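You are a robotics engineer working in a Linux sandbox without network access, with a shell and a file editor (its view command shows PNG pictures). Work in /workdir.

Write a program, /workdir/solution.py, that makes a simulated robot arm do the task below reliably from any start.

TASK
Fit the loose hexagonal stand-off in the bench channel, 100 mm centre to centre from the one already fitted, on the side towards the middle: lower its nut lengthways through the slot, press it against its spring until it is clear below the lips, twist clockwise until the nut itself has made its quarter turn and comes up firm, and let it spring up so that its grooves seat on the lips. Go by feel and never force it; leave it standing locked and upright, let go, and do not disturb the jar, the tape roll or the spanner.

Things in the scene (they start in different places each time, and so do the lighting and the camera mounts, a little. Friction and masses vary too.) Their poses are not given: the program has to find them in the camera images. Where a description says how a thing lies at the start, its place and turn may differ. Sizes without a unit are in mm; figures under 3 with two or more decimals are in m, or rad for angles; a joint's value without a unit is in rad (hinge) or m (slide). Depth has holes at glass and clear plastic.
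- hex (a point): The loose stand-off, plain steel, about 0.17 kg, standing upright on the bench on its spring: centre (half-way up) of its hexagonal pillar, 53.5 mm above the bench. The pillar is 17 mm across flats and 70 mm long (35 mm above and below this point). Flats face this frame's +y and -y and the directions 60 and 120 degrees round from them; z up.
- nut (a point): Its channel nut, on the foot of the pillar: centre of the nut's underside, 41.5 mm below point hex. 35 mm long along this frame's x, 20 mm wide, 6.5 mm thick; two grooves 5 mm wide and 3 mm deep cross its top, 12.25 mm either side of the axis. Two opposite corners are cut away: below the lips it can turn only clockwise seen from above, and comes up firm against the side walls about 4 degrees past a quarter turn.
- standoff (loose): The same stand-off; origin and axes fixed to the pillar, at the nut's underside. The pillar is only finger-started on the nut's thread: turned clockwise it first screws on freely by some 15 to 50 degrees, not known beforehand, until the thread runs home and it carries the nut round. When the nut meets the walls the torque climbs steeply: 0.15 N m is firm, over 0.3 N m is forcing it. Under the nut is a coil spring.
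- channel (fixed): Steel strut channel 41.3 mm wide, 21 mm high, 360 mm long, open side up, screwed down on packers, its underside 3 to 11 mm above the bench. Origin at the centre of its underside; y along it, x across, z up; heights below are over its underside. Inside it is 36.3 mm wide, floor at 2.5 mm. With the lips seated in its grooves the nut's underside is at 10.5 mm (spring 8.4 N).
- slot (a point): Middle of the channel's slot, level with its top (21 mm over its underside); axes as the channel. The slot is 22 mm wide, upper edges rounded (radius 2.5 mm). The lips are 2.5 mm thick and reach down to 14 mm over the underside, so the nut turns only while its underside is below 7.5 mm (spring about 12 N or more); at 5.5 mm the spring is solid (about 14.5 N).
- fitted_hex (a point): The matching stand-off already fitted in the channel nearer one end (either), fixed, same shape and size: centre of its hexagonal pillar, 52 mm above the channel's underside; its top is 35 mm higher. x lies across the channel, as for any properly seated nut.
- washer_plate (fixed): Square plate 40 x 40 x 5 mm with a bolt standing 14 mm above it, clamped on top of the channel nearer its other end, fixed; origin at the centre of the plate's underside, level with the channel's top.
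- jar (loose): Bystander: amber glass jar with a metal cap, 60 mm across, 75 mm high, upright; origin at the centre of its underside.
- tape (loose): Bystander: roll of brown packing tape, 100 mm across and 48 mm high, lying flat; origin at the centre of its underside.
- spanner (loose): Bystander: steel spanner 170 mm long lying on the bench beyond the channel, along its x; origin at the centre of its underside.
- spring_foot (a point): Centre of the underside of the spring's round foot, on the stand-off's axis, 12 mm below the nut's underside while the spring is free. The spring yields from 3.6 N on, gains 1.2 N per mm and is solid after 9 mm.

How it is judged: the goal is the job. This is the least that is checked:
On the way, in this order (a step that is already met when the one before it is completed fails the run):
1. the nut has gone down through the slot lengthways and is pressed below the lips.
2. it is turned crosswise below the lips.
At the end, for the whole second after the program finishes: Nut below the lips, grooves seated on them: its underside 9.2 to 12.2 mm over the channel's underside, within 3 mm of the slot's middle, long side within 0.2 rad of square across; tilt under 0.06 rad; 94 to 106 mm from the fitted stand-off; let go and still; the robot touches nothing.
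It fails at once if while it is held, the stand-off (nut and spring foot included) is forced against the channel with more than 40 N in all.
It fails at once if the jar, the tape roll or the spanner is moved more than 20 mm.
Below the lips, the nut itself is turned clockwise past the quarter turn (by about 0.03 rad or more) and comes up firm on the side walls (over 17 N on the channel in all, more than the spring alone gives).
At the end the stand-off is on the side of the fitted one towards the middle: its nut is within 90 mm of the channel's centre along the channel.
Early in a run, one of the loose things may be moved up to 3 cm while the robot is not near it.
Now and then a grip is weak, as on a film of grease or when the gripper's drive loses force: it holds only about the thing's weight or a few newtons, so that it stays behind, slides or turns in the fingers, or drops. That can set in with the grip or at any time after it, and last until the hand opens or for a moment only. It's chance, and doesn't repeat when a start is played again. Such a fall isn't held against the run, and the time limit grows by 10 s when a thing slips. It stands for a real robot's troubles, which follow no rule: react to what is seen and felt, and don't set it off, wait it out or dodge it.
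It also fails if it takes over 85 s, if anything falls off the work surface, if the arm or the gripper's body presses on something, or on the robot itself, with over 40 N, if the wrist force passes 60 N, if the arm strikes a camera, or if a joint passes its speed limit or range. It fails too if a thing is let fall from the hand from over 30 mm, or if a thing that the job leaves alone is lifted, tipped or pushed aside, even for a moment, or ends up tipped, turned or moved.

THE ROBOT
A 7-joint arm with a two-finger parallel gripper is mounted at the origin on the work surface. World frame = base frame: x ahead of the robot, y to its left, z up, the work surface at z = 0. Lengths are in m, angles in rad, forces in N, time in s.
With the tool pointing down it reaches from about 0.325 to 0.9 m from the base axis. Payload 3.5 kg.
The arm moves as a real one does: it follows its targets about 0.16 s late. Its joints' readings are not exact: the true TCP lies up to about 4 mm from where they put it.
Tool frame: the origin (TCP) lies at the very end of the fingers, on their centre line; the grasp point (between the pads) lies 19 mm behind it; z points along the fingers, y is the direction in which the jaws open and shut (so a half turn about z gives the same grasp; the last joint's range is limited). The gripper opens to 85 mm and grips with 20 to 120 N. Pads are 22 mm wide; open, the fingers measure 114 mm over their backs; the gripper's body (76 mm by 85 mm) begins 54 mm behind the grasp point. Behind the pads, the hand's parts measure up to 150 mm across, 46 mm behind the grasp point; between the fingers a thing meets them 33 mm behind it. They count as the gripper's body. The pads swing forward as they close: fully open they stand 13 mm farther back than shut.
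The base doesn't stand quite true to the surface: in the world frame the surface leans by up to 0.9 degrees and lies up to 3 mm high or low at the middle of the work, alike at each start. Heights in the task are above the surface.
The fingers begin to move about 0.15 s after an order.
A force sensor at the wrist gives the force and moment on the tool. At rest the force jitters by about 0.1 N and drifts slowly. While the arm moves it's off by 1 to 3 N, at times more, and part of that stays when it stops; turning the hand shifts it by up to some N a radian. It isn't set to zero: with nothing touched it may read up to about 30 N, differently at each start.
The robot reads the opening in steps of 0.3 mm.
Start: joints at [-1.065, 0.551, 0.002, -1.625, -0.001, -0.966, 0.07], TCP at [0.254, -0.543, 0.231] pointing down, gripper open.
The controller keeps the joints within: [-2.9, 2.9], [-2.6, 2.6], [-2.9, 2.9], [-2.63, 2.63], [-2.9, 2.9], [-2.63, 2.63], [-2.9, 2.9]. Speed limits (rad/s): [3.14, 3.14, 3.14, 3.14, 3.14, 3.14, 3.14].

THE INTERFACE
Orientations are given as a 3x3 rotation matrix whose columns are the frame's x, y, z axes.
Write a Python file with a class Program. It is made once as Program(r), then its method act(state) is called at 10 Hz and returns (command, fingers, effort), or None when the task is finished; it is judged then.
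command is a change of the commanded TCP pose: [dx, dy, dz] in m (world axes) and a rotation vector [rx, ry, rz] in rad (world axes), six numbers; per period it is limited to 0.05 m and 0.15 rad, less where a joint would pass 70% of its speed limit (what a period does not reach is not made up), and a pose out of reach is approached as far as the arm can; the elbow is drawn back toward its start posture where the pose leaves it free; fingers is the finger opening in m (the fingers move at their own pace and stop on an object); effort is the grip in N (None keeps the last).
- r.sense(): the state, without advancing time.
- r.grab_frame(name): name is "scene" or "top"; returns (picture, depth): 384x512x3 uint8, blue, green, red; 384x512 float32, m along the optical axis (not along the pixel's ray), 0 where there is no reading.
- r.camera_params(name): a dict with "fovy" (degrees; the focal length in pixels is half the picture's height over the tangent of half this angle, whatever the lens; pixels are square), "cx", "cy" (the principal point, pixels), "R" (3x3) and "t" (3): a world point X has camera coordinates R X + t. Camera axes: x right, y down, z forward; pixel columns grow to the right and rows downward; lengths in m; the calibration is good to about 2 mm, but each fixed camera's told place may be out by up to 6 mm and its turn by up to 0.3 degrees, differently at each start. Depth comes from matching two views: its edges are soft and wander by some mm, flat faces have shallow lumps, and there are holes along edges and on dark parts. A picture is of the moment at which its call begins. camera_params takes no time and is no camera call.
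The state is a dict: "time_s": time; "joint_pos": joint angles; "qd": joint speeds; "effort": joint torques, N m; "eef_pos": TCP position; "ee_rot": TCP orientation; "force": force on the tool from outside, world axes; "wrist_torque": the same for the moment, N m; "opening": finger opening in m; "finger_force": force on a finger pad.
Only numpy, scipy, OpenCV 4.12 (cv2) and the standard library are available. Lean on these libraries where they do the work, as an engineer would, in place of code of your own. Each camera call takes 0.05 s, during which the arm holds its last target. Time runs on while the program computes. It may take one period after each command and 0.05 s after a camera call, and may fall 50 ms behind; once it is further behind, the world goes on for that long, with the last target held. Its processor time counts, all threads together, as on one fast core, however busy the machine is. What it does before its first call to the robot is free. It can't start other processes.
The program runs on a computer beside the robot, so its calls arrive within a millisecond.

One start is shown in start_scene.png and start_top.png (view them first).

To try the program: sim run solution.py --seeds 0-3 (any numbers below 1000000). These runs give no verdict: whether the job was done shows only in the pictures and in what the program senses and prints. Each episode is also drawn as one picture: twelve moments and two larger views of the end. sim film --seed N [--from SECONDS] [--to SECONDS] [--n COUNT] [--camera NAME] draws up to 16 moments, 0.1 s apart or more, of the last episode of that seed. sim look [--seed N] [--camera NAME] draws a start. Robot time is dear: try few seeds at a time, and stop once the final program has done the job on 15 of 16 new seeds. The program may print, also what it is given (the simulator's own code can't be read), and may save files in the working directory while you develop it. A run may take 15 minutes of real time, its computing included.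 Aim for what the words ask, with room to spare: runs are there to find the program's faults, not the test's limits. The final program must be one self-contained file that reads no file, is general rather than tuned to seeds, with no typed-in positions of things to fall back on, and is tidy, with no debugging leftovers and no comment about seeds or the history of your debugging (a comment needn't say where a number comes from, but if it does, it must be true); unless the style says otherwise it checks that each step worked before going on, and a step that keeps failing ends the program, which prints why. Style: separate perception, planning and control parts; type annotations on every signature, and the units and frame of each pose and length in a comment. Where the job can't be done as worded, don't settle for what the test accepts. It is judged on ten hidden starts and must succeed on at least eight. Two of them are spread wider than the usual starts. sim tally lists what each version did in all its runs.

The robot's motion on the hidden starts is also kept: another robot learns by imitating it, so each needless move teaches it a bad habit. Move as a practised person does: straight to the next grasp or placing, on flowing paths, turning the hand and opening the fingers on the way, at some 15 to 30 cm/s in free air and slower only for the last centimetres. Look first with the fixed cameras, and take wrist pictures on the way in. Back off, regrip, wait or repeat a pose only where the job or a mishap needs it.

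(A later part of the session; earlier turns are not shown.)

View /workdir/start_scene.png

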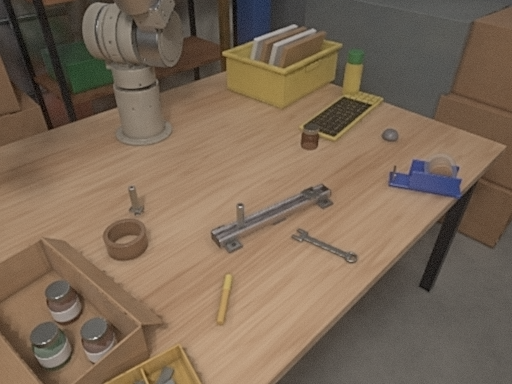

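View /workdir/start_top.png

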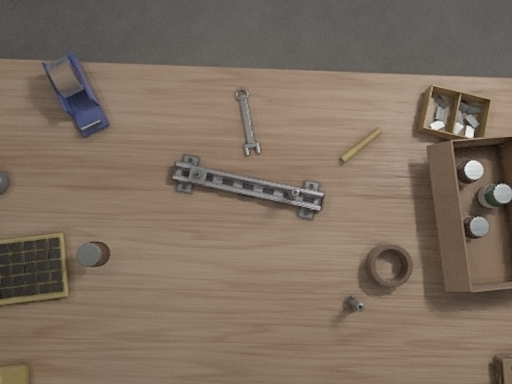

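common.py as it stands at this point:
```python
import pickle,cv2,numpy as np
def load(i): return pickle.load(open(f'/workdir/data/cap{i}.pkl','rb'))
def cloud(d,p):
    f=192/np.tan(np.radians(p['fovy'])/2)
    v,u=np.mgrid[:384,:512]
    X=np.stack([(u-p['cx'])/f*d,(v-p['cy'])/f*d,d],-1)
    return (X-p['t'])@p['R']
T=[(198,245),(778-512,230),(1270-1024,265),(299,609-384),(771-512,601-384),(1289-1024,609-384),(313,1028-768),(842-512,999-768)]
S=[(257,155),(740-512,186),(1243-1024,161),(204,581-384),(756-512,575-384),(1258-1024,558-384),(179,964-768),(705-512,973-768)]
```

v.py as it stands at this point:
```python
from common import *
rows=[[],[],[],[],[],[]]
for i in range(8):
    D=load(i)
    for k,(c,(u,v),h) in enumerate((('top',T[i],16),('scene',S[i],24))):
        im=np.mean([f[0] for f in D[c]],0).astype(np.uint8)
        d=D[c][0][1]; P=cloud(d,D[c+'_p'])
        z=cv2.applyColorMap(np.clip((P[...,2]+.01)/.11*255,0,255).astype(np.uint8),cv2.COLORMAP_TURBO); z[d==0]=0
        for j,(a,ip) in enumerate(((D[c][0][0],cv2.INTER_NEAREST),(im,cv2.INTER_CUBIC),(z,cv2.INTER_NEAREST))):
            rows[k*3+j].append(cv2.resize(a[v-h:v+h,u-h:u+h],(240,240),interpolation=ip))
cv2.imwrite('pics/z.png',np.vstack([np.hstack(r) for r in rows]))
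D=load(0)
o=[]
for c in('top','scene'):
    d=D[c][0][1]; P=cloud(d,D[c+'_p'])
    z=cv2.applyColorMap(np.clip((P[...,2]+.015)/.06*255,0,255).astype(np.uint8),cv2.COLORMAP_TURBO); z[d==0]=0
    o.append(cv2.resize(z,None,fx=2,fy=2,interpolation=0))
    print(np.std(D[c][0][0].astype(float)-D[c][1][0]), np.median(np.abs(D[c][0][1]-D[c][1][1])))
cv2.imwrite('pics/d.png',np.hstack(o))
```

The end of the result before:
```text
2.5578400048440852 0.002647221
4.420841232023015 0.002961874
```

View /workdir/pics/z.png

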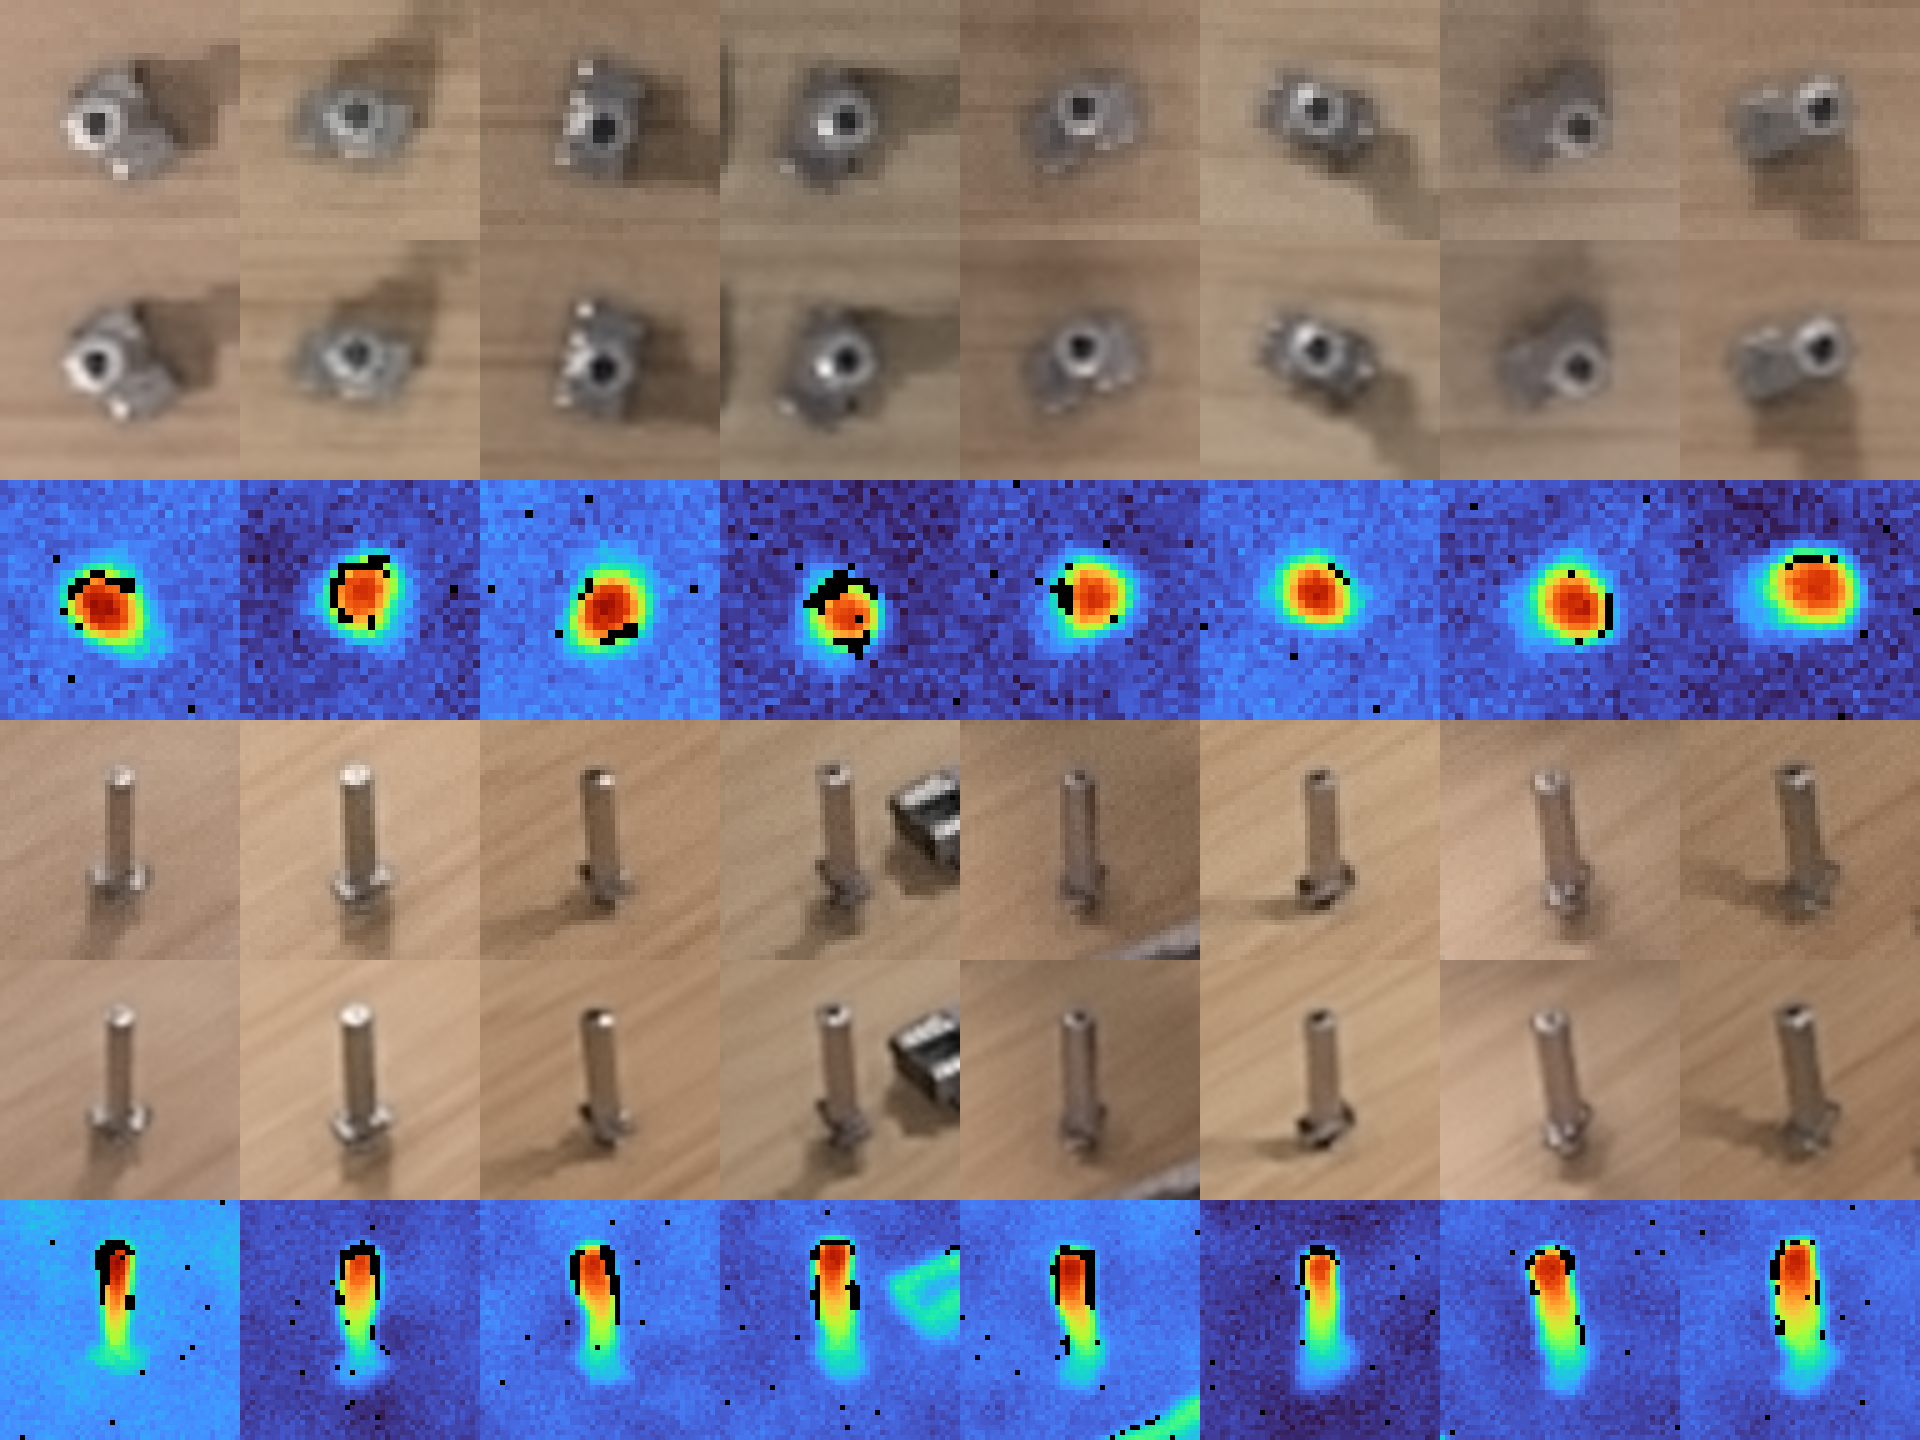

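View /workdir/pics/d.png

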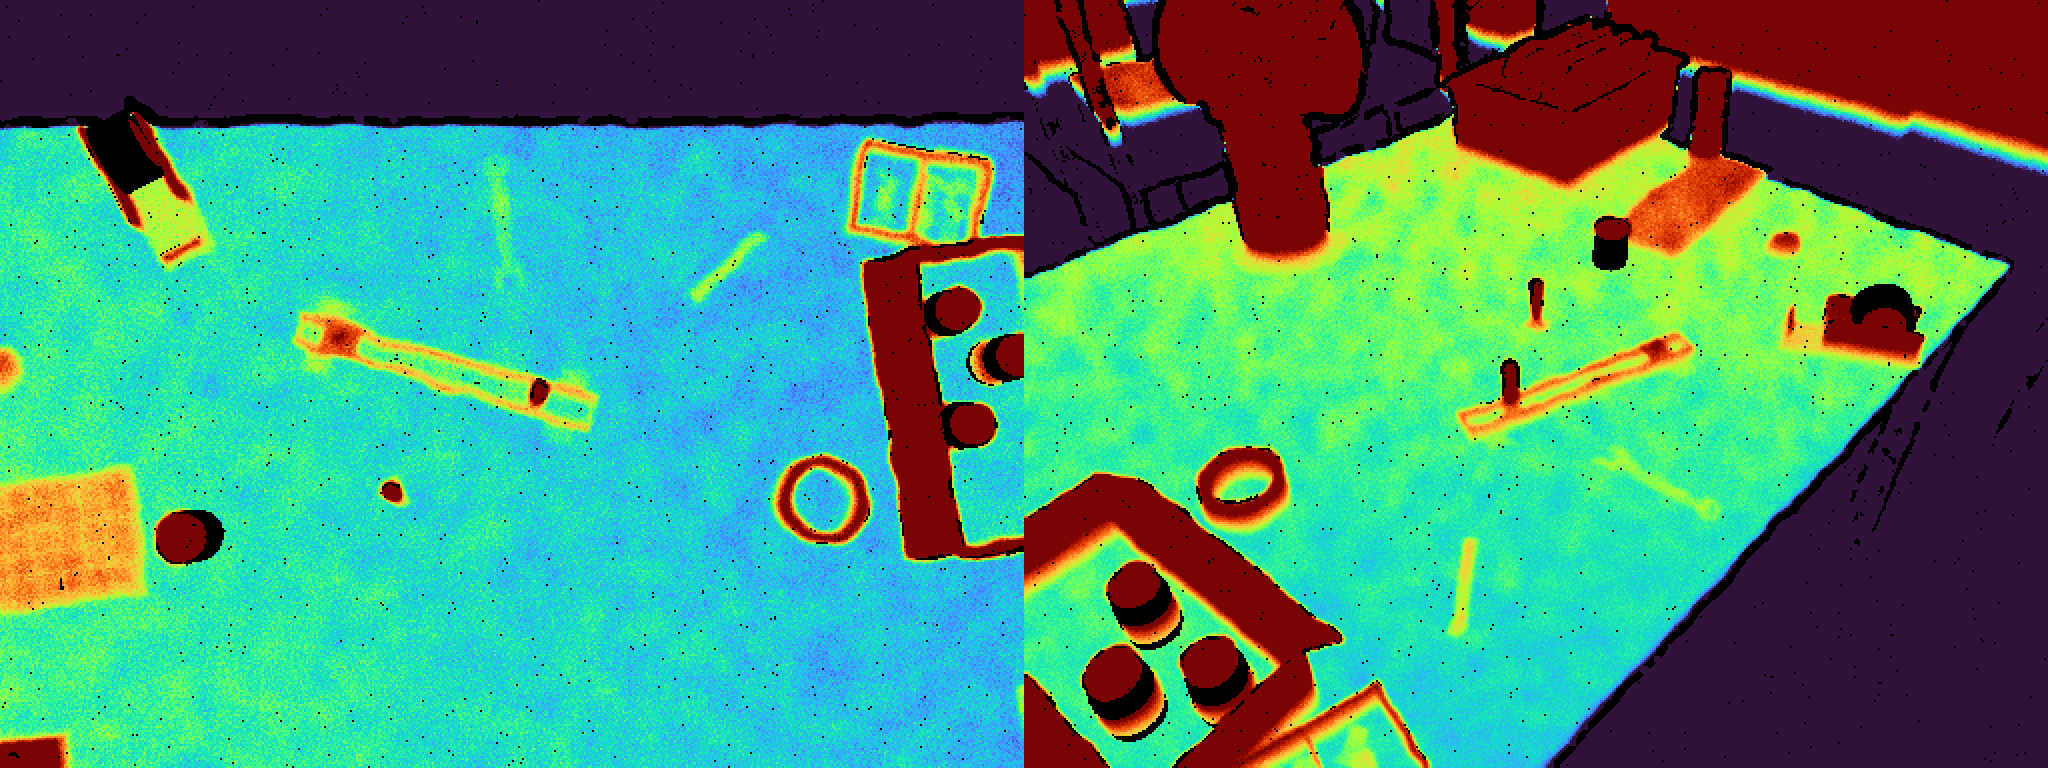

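```bash
cd /workdir; cat > v.py <<'E'
from common import *
rows=[];r2=[];r3=[]
C=[(222,185),(766-512,180),(1284-1024,182),(200,600-384),(798-512,568-384),(1254-1024,540-384),(218,979-768),(753-512,948-768)]
for i in range(8):
    D=load(i)
    im=np.mean([f[0] for f in D['top']],0).astype(np.float32)
    u,v=C[i]
    rows.append(cv2.resize(im[v-40:v+40,u-90:u+90],None,fx=5,fy=5,interpolation=cv2.INTER_CUBIC))
    u,v=T[i];h=16
    c=im[v-h:v+h,u-h:u+h]
    ch=np.log(c[...,2]+5)-np.log(c[...,0]+5)
    r2.append(cv2.resize(np.clip(ch/np.median(ch)*200,0,255),(450,450),interpolation=cv2.INTER_CUBIC))
    for cn in ('top','scene'):
        d=np.median([f[1] for f in D[cn]],0);p=D[cn+'_p'];P=cloud(d,p)
        m=(d>0)&(P[...,0]>.25)&(P[...,0]<.72)&(abs(P[...,1])<.35)&(abs(P[...,2])<.03)
        Q=P[m];w=np.ones(len(Q),bool)
        for k in range(6):
            A=np.c_[Q[:,0]-.5,Q[:,1],np.ones(len(Q))];co=np.linalg.lstsq(A[w],Q[w,2],rcond=None)[0];r=Q[:,2]-A@co;w=abs(r)<2.5*r[w].std()
        print(i,cn,np.round(co*1000,1),round(r[w].std()*1000,2),np.round(-p['R'].T@p['t'],3))
cv2.imwrite('pics/c.png',np.vstack([np.hstack(rows[k:k+2]) for k in (0,2,4,6)]))
cv2.imwrite('pics/n.png',np.vstack([np.hstack(r2[:4]),np.hstack(r2[4:])]))
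E
python3 v.py; sim look --seed 0 --camera foo
```

View /workdir/pics/c.png

View /workdir/pics/n.png

```text
0 top [-4.9  7.4  3.4] 1.61 [ 0.505 -0.021  1.203]
0 scene [-7.7  9.8  9.5] 1.39 [ 1.178 -0.606  0.741]
1 top [-4.7 11.3 -1.8] 1.66 [ 0.488 -0.011  1.225]
1 scene [-2.9  7.6 -0.9] 1.33 [ 1.181 -0.627  0.703]
2 top [-0.9  6.8  6.6] 1.64 [0.499 0.006 1.23 ]
2 scene [-1.9 11.4  4. ] 1.51 [ 1.198 -0.6    0.727]
3 top [-3.   6.8 -2.5] 1.66 [4.980e-01 1.000e-03 1.216e+00]
3 scene [-4.8  4.8  2.8] 1.44 [ 1.185 -0.618  0.727]
4 top [-5.6  6.9 -1.3] 1.65 [ 0.489 -0.024  1.228]
4 scene [-4.8  6.8  5. ] 1.4 [ 1.194 -0.59   0.728]
5 top [-4.4  2.9  2.9] 1.67 [ 0.512 -0.011  1.231]
5 scene [-2.9  4.9 -3.3] 1.4 [ 1.197 -0.615  0.728]
6 top [-4.2  2.6  0.3] 1.63 [ 0.525 -0.025  1.218]
6 scene [-2.2  6.4  1.2] 1.42 [ 1.18  -0.612  0.734]
7 top [ 0.   4.9 -2.5] 1.63 [ 0.484 -0.02   1.209]
7 scene [-5.5  7.8  3. ] 1.38 [ 1.172 -0.623  0.702]
[ WARN:0@2.134] global loadsave.cpp:1063 imwrite_ Unsupported depth image for selected encoder is fallbacked to CV_8U.
refused: cameras: scene, top
```

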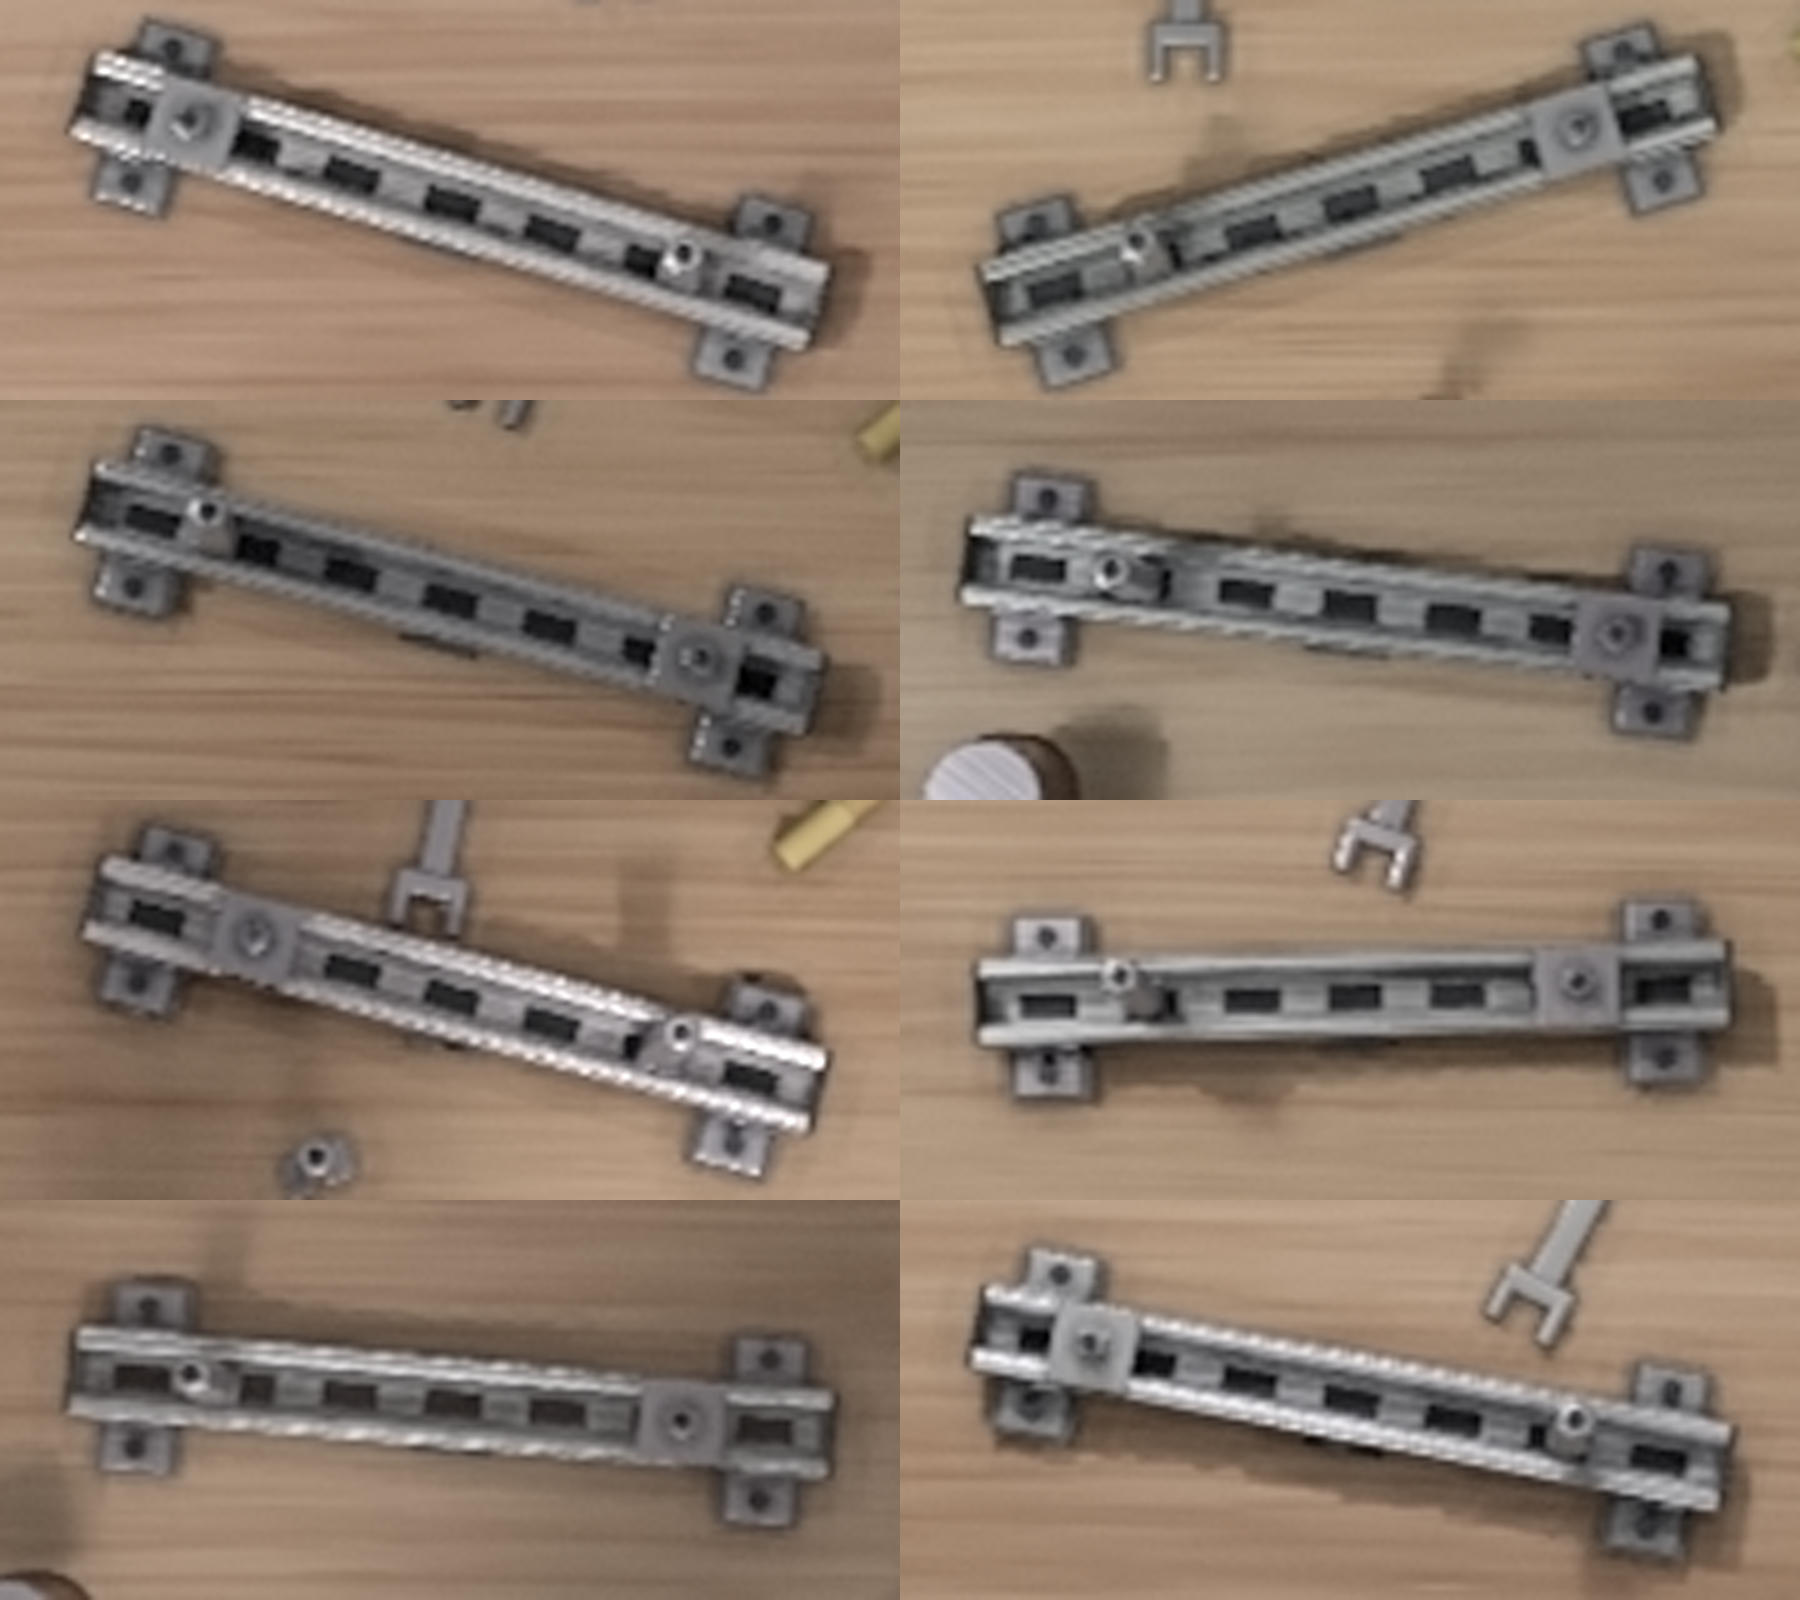

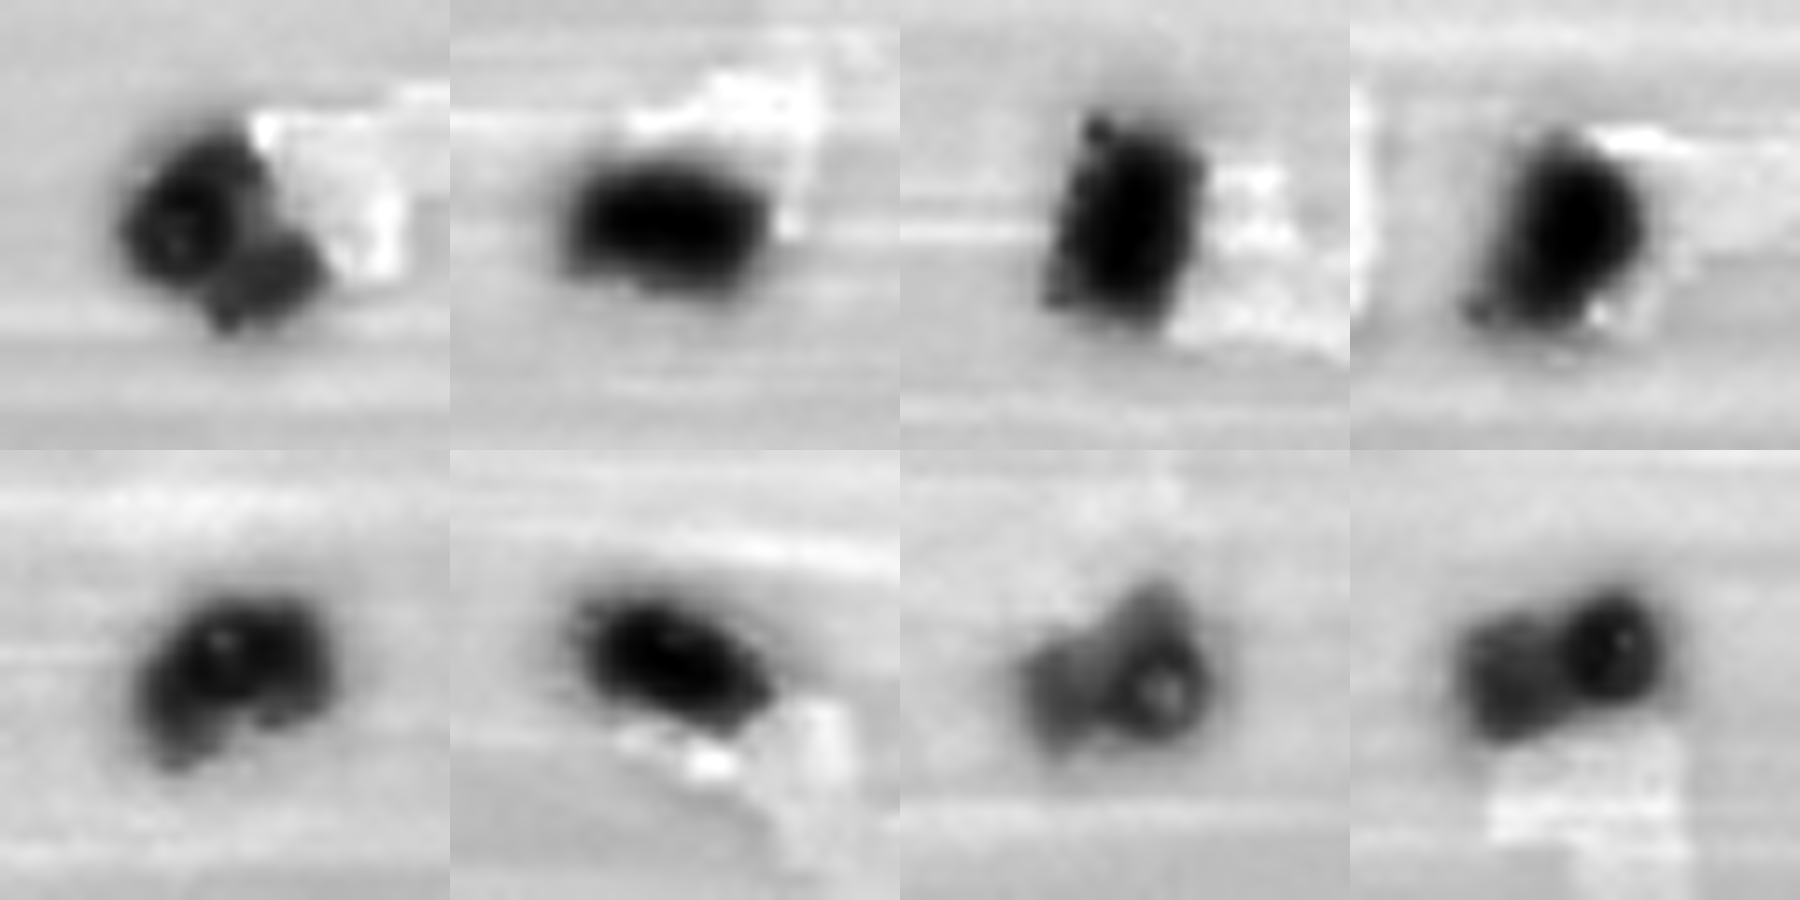

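```bash
cd /workdir; cat > perc.py <<'E'
from __future__ import annotations
from dataclasses import dataclass
from typing import Any, Generator
import cv2
import numpy as np
from scipy import ndimage, optimize
from scipy.spatial.transform import Rotation
Array = np.ndarray
cv2.setNumThreads(1)
PILLAR_FLATS=0.017; STANDING_TOP=0.0885; NUT_TOP=0.0185; NUT_LENGTH=.035; NUT_WIDTH=.02
CHANNEL_LENGTH=.36; CHANNEL_WIDTH=.0413; CHANNEL_HEIGHT=.021; FITTED_TOP=.087
REACH=(.25,.9)

def heading(yaw): return np.array([np.cos(yaw),np.sin(yaw)])

class View:
    """Averaged frames of one camera"""
    def __init__(self, params, frames, bench=None):
        self.R=np.asarray(params['R']); self.t=np.asarray(params['t'])
        self.image=np.mean([f[0] for f in frames],axis=0,dtype=np.float32)
        depths=np.array([f[1] for f in frames])
        self.valid=(depths>0).any(0)
        depth=depths.sum(0)/np.maximum((depths>0).sum(0),1)
        self.focal=depth.shape[0]/2/np.tan(np.radians(params['fovy'])/2)
        self.centre=np.array([params['cx'],params['cy']])
        self.origin=-self.R.T@self.t
        v,u=np.indices(depth.shape)
        self.points=self.origin+self.rays(np.stack([u,v],-1))*depth[...,None]
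        self.bench=self.fit_bench() if bench is None else bench
        self.height=np.where(self.valid,self.points[...,2]-self.bench_z(self.points[...,:2]),0)
    def rays(self,px):
        xy=(np.asarray(px)-self.centre)/self.focal
        return xy@self.R[:2]+self.R[2]
    def bench_z(self,xy): return xy@self.bench[:2]+self.bench[2]
    def fit_bench(self):
        p=self.points[::4,::4][self.valid[::4,::4]]
        r=np.hypot(p[:,0],p[:,1])
        p=p[(abs(p[:,2])<.025)&(r>REACH[0])&(r<REACH[1])&(abs(p[:,1])<p[:,0])]
        A=np.c_[p[:,:2],np.ones(len(p))]; keep=np.ones(len(p),bool)
        for _ in range(6):
            c=np.linalg.lstsq(A[keep],p[keep,2],rcond=None)[0]; e=p[:,2]-A@c; keep=abs(e)<2.5*e[keep].std()
        return c
    def project(self,X):
        c=X@self.R.T+self.t
        return c[...,:2]/c[...,2:]*self.focal+self.centre
    def pixel(self,xy,h):
        xy=np.asarray(xy)
        return self.project(np.concatenate([xy,(self.bench_z(xy)+h)[...,None]],-1))
    def at_height(self,px,h):
        d=self.rays(px)
        s=(self.bench_z(self.origin[:2])+h-self.origin[2])/(d[...,2]-d[...,:2]@self.bench[:2])
        return self.origin[:2]+d[...,:2]*s[...,None]
    def sample(self,layer,xy,h):
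        px=self.pixel(xy,h).astype(np.float32)
        return cv2.remap(layer.astype(np.float32),px[...,0],px[...,1],cv2.INTER_CUBIC)

def find_pillars(top):
    labels,n=ndimage.label(ndimage.binary_closing(top.height>.055))
    out=[]
    for i,box in enumerate(ndimage.find_objects(labels),1):
        m=(labels[box]==i)&top.valid[box]
        if m.sum()<12: continue
        h=top.height[box][m]; peak=np.percentile(h,90)
        v,u=np.nonzero(m); px=np.c_[u+box[1].start,v+box[0].start]
        xy=top.at_height(px,peak)
        if .07<peak<.11 and np.ptp(xy,axis=0).max()<.042:
            c=xy[h>peak-.012].mean(0)
            if REACH[0]<np.hypot(*c)<REACH[1]: out.append((c,peak))
    return out

def locate_bore(top,xy,h):
    step=.0004
    g=np.arange(-45,46)*step
    grid=xy+np.stack(np.meshgrid(g,g,indexing='ij'),-1)
    patch=np.log(top.sample(top.image.mean(2),grid,h).clip(0)+20)
    k=np.arange(-22,23)*step; r=np.hypot(*np.meshgrid(k,k))
    tmpl=np.clip((r-.002)/.004,0,1).astype(np.float32)
    score=cv2.matchTemplate(patch,tmpl,cv2.TM_CCOEFF_NORMED,mask=(r<.0075).astype(np.float32))
    i,j=np.unravel_index(np.argmax(score),score.shape)
    return grid[i+22,j+22],score[i,j]

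def find_channel(top):
    step=.005
    grid=np.stack(np.meshgrid(np.arange(.2,.9,step),np.arange(-.5,.5,step),indexing='ij'),-1)
    raised=top.sample(((top.height>.012)&(top.height<.045)),grid,.028)
    k=np.arange(-40,41)*step; K=np.stack(np.meshgrid(k,k,indexing='ij'),-1)
    best=(-np.inf,)
    for yaw in np.radians(np.arange(0,180,3)):
        al=abs(K@heading(yaw)); ac=abs(K@heading(yaw+np.pi/2))
        inner=(al<CHANNEL_LENGTH/2)&(ac<CHANNEL_WIDTH/2+.002); outer=(al<CHANNEL_LENGTH/2+.02)&(ac<CHANNEL_WIDTH+.005)&~inner
        s=cv2.filter2D(raised,-1,(inner/inner.sum()-outer/outer.sum()).astype(np.float32),borderType=cv2.BORDER_CONSTANT)
        ij=np.unravel_index(s.argmax(),s.shape)
        if s[ij]>best[0]: best=(s[ij],grid[ij],yaw)
    return best

def refine_channel(top,c,yaw,h):
    al,ac=np.meshgrid(np.arange(-.17,.17,.002),np.arange(-.03,.0301,.0005),indexing='ij')
    grey=np.log(top.image.mean(2)+20)
    def prof(y,layer=grey): return top.sample(layer,c+al[...,None]*heading(y)+ac[...,None]*heading(y+np.pi/2),h).mean(0)
    ys=yaw+np.radians(np.arange(-4,4.01,.1))
    y=ys[np.argmax([np.sum(np.diff(prof(y))**2) for y in ys])]
    return y,prof(y),prof(y,top.height)

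def hexagon(yaw):
    return heading(yaw+np.arange(6)*np.pi/3).T*PILLAR_FLATS/np.sqrt(3)
CUT=(.005,.006)
def nut_outline(yaw):
    a,b=NUT_LENGTH/2,NUT_WIDTH/2
    half=np.array([[a,b],[-a+CUT[0],b],[-a,b-CUT[1]]])
    if CUT[0]<0: half=np.array([[a,b-CUT[1]],[a+CUT[0],b],[-a,b]])
    p=np.vstack([half,-half])
    return p@np.array([heading(yaw),heading(yaw+np.pi/2)])

def fit_nut(top,bore,blur=1.3,dbg=None):
    N,S=14,6
    corner=np.round(top.pixel(bore,.045)).astype(int)-N
    patch=top.image[corner[1]:corner[1]+2*N,corner[0]:corner[0]+2*N]
    luma=patch@np.array([.114,.587,.299],np.float32)
    chroma=patch[...,2]-patch[...,0]
    def paint(cv,px,val):
        q=((px-corner+.5)*S-.5)*16
        cv2.fillConvexPoly(cv,cv2.convexHull(np.round(q).astype(np.int32)),val,cv2.LINE_8,4)
    w=1/cv2.GaussianBlur(luma,(0,0),blur)
    def cost(p,full=False):
        yaw=p[0]; c=bore+np.array(p[1:3])*1e-3
        cv=np.zeros((2*N*S,2*N*S,3),np.float32)
        o=c+nut_outline(yaw)
        paint(cv,top.pixel(o,NUT_TOP-.001),(1,0,0))
        ht=top.pixel(bore+hexagon(yaw),STANDING_TOP)
        paint(cv,np.vstack([top.pixel(c+hexagon(yaw),NUT_TOP),ht]),(0,1,0))
        paint(cv,ht,(0,0,1))
        m=cv2.resize(cv,(2*N,2*N),interpolation=cv2.INTER_AREA)
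        B=np.dstack([m,1-m.sum(2)])*luma[...,None]
        B=cv2.GaussianBlur(B,(0,0),blur)
        B=np.dstack([B,cv2.GaussianBlur(1-m.sum(2),(0,0),blur)])
        A=(B*w[...,None]).reshape(-1,5); y=(chroma*w).ravel()
        co=np.linalg.solve(A.T@A+1e-6*np.eye(5),A.T@y)
        r=y-A@co
        if full: return y.reshape(2*N,2*N),(A@co).reshape(2*N,2*N)
        return float(r@r)
    ys=np.radians(np.arange(0,180,6)); cs=[cost([y,0,0]) for y in ys]
    x0=np.array([ys[np.argmin(cs)],0,0])
    res=optimize.minimize(cost,x0,method='Nelder-Mead',options=dict(initial_simplex=x0+np.vstack([np.zeros(3),np.diag([.1,1,1])]),xatol=.01,fatol=1e-3,maxfev=90))
    if dbg is not None: dbg.append(cost(res.x,True))
    return res.x,res.fun
E
cat > t.py <<'E'
from common import *
import perc,time
from perc import *
np.set_printoptions(precision=4,suppress=True)
dbg=[];L=[]
for i in range(8):
    D=load(i);t0=time.time()
    top=View(D['top_p'],D['top']); sc=View(D['scene_p'],D['scene'])
    t1=time.time();s,c,yaw=find_channel(top);t2=time.time()
    y,pr,ph=refine_channel(top,c,yaw,.028)
    print(i,'ch',round(s,2),c,np.degrees([yaw,y]),'h',ph[:60].max(),ph[60:].max(),'times',t1-t0,t2-t1,time.time()-t2)
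    for p,h in find_pillars(top):
        fitted=abs((p-c)@heading(y+np.pi/2))<.02 and abs((p-c)@heading(y))<.18
        b,q=locate_bore(top,p,.094 if fitted else .0885)
        m=(np.linalg.norm(sc.points[...,:2]-b,axis=-1)<.025)&(sc.height>.045)&(sc.height<.08)
        print('   ',fitted,b,b-p,round(h,4),round(q,2),'scene-top',np.median(sc.points[m][:,:2],0)-b,(b-c)@heading(y+np.pi/2),(b-c)@heading(y))
        if not fitted:
            t0=time.time();x,f=fit_nut(top,b,dbg=dbg);print('    nut',np.degrees(x[0]),x[1:],f,time.time()-t0);L.append((top,b))
cv2.imwrite('pics/n.png',cv2.resize(np.vstack([np.hstack([d[0] for d in dbg]),np.hstack([d[1] for d in dbg]),np.hstack([(d[0]-d[1])*2+.25 for d in dbg])])*450,None,fx=8,fy=8,interpolation=0))
for blur in (.9,1.3,1.7,2.1):
  for cut in ((.0001,.0001),(.004,.005),(-.004,.005),(.008,.008),(-.008,.008)):
    perc.CUT=cut;R=[fit_nut(t,b,blur) for t,b in L];print(blur,cut,round(sum(r[1] for r in R),3),np.round([np.degrees(r[0][0]) for r in R],1))
E
python3 t.py
```

View /workdir/pics/n.png

```text
0 ch 0.53 [0.64 0.07] [72.  73.2] h 0.024386816 0.021069694 times 1.0252206325531006 0.7790217399597168 0.185530424118042
    True [ 0.6074 -0.042 ] [0.0012 0.0016] 0.087 0.9 scene-top [-0.0041 -0.0068] -0.0012078592019042957 -0.11663511766658134
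    False [0.4987 0.1216] [0.0008 0.0024] 0.0867 0.87 scene-top [-0.0079 -0.0032] 0.15020230778197816 0.008568462244903326
    nut 29.17650994752574 [-0.1821  0.4966] 0.11105122331341365 0.048749685287475586
1 ch 0.59 [0.645 0.01 ] [105.  105.6] h 0.02551672 0.022902137 times 0.3808870315551758 0.7022862434387207 0.18427467346191406
    True [0.6226 0.1022] [0.0012 0.002 ] 0.089 0.87 scene-top [ 0.0066 -0.0125] -0.0032159044943367437 0.09482291532357967
    False [ 0.5271 -0.0194] [-0.0004  0.    ] 0.0848 0.88 scene-top [ 0.0076 -0.0118] 0.12145959809814248 0.003341765821270437
    nut 79.01743771441691 [-0.5344  0.7809] 0.1468686194055936 0.03646421432495117
2 ch 0.71 [ 0.65 -0.02] [75.  75.9] h 0.03039242 0.028191928 times 0.33499908447265625 0.6873393058776855 0.24588823318481445
    True [0.6792 0.09  ] [0.0028 0.002 ] 0.0922 0.88 scene-top [-0.0024 -0.0041] -0.0015529081004678163 0.11383686578652041
    False [0.4507 0.0074] [0.0004 0.    ] 0.0846 0.92 scene-top [-0.002  -0.0025] 0.20000828179488644 -0.02199619989856
    nut 164.13272922717516 [0.3312 1.516 ] 0.13298119062429636 0.06607675552368164
3 ch 0.64 [0.555 0.125] [81.  82.4] h 0.026248828 0.024731237 times 0.14037227630615234 0.7147104740142822 0.17830371856689453
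    True [0.5683 0.2228] [0.002  0.0044] 0.092 0.84 scene-top [-0.002  -0.0047] -0.00020750805360023535 0.09870083324597918
    False [ 0.5292 -0.1072] [ 0.0024 -0.0004] 0.0839 0.9 scene-top [ 0.0012 -0.0072] -0.005090381059258991 -0.23356812651977255
    nut 157.28880787788665 [-1.6653  0.2249] 0.16657687418631312 0.052997589111328125
4 ch 0.77 [ 0.645 -0.07 ] [75.  75.3] h 0.032007903 0.030098539 times 0.2673642635345459 0.7645304203033447 0.27999305725097656
    False [ 0.6284 -0.5586] [-0.0064  0.0092] 0.086 0.52 scene-top [-0.0013 -0.0073] -0.10787842495996625 -0.4767872245126109
    nut 87.02960011124048 [ 0.5166 -3.6886] 9.330773347947886 0.08031463623046875
    True [ 0.6214 -0.1686] [ 0.002  -0.0052] 0.0956 0.84 scene-top [ 0.0028 -0.0034] -0.0022320493854047995 -0.10140227337831444
    False [ 0.5638 -0.0029] [0.0036 0.002 ] 0.0839 0.9 scene-top [ 0.0005 -0.0047] 0.09561274568680386 0.044314465576120364
    nut 109.51776514387832 [-0.8951  0.258 ] 0.24814327831208743 0.06231379508972168
5 ch 0.74 [0.69  0.075] [93.  92.6] h 0.03198479 0.02778927 times 0.13437414169311523 0.7277827262878418 0.19363808631896973
    True [0.6858 0.1779] [0.002  0.0028] 0.0935 0.84 scene-top [-0.0014  0.002 ] -0.0005188125158343606 0.1030142612245176
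    False [ 0.6342 -0.5765] [-0.0092 -0.0092] 0.0805 nan scene-top [-0.0085  0.0104] 0.08528706326396379 -0.6483013044287459
Traceback (most recent call last):
  File "/workdir/t.py", line 18, in <module>
    t0=time.time();x,f=fit_nut(top,b,dbg=dbg);print('    nut',np.degrees(x[0]),x[1:],f,time.time()-t0);L.append((top,b))
                       ~~~~~~~^^^^^^^^^^^^^^^
  File "/workdir/perc.py", line 141, in fit_nut
    ys=np.radians(np.arange(0,180,6)); cs=[cost([y,0,0]) for y in ys]
                                           ~~~~^^^^^^^^^
  File "/workdir/perc.py", line 133, in cost
    B=np.dstack([m,1-m.sum(2)])*luma[...,None]
      ~~~~~~~~~~~~~~~~~~~~~~~~~^~~~~~~~~~~~~~~
ValueError: operands could not be broadcast together with shapes (28,28,4) (28,20,1)
```

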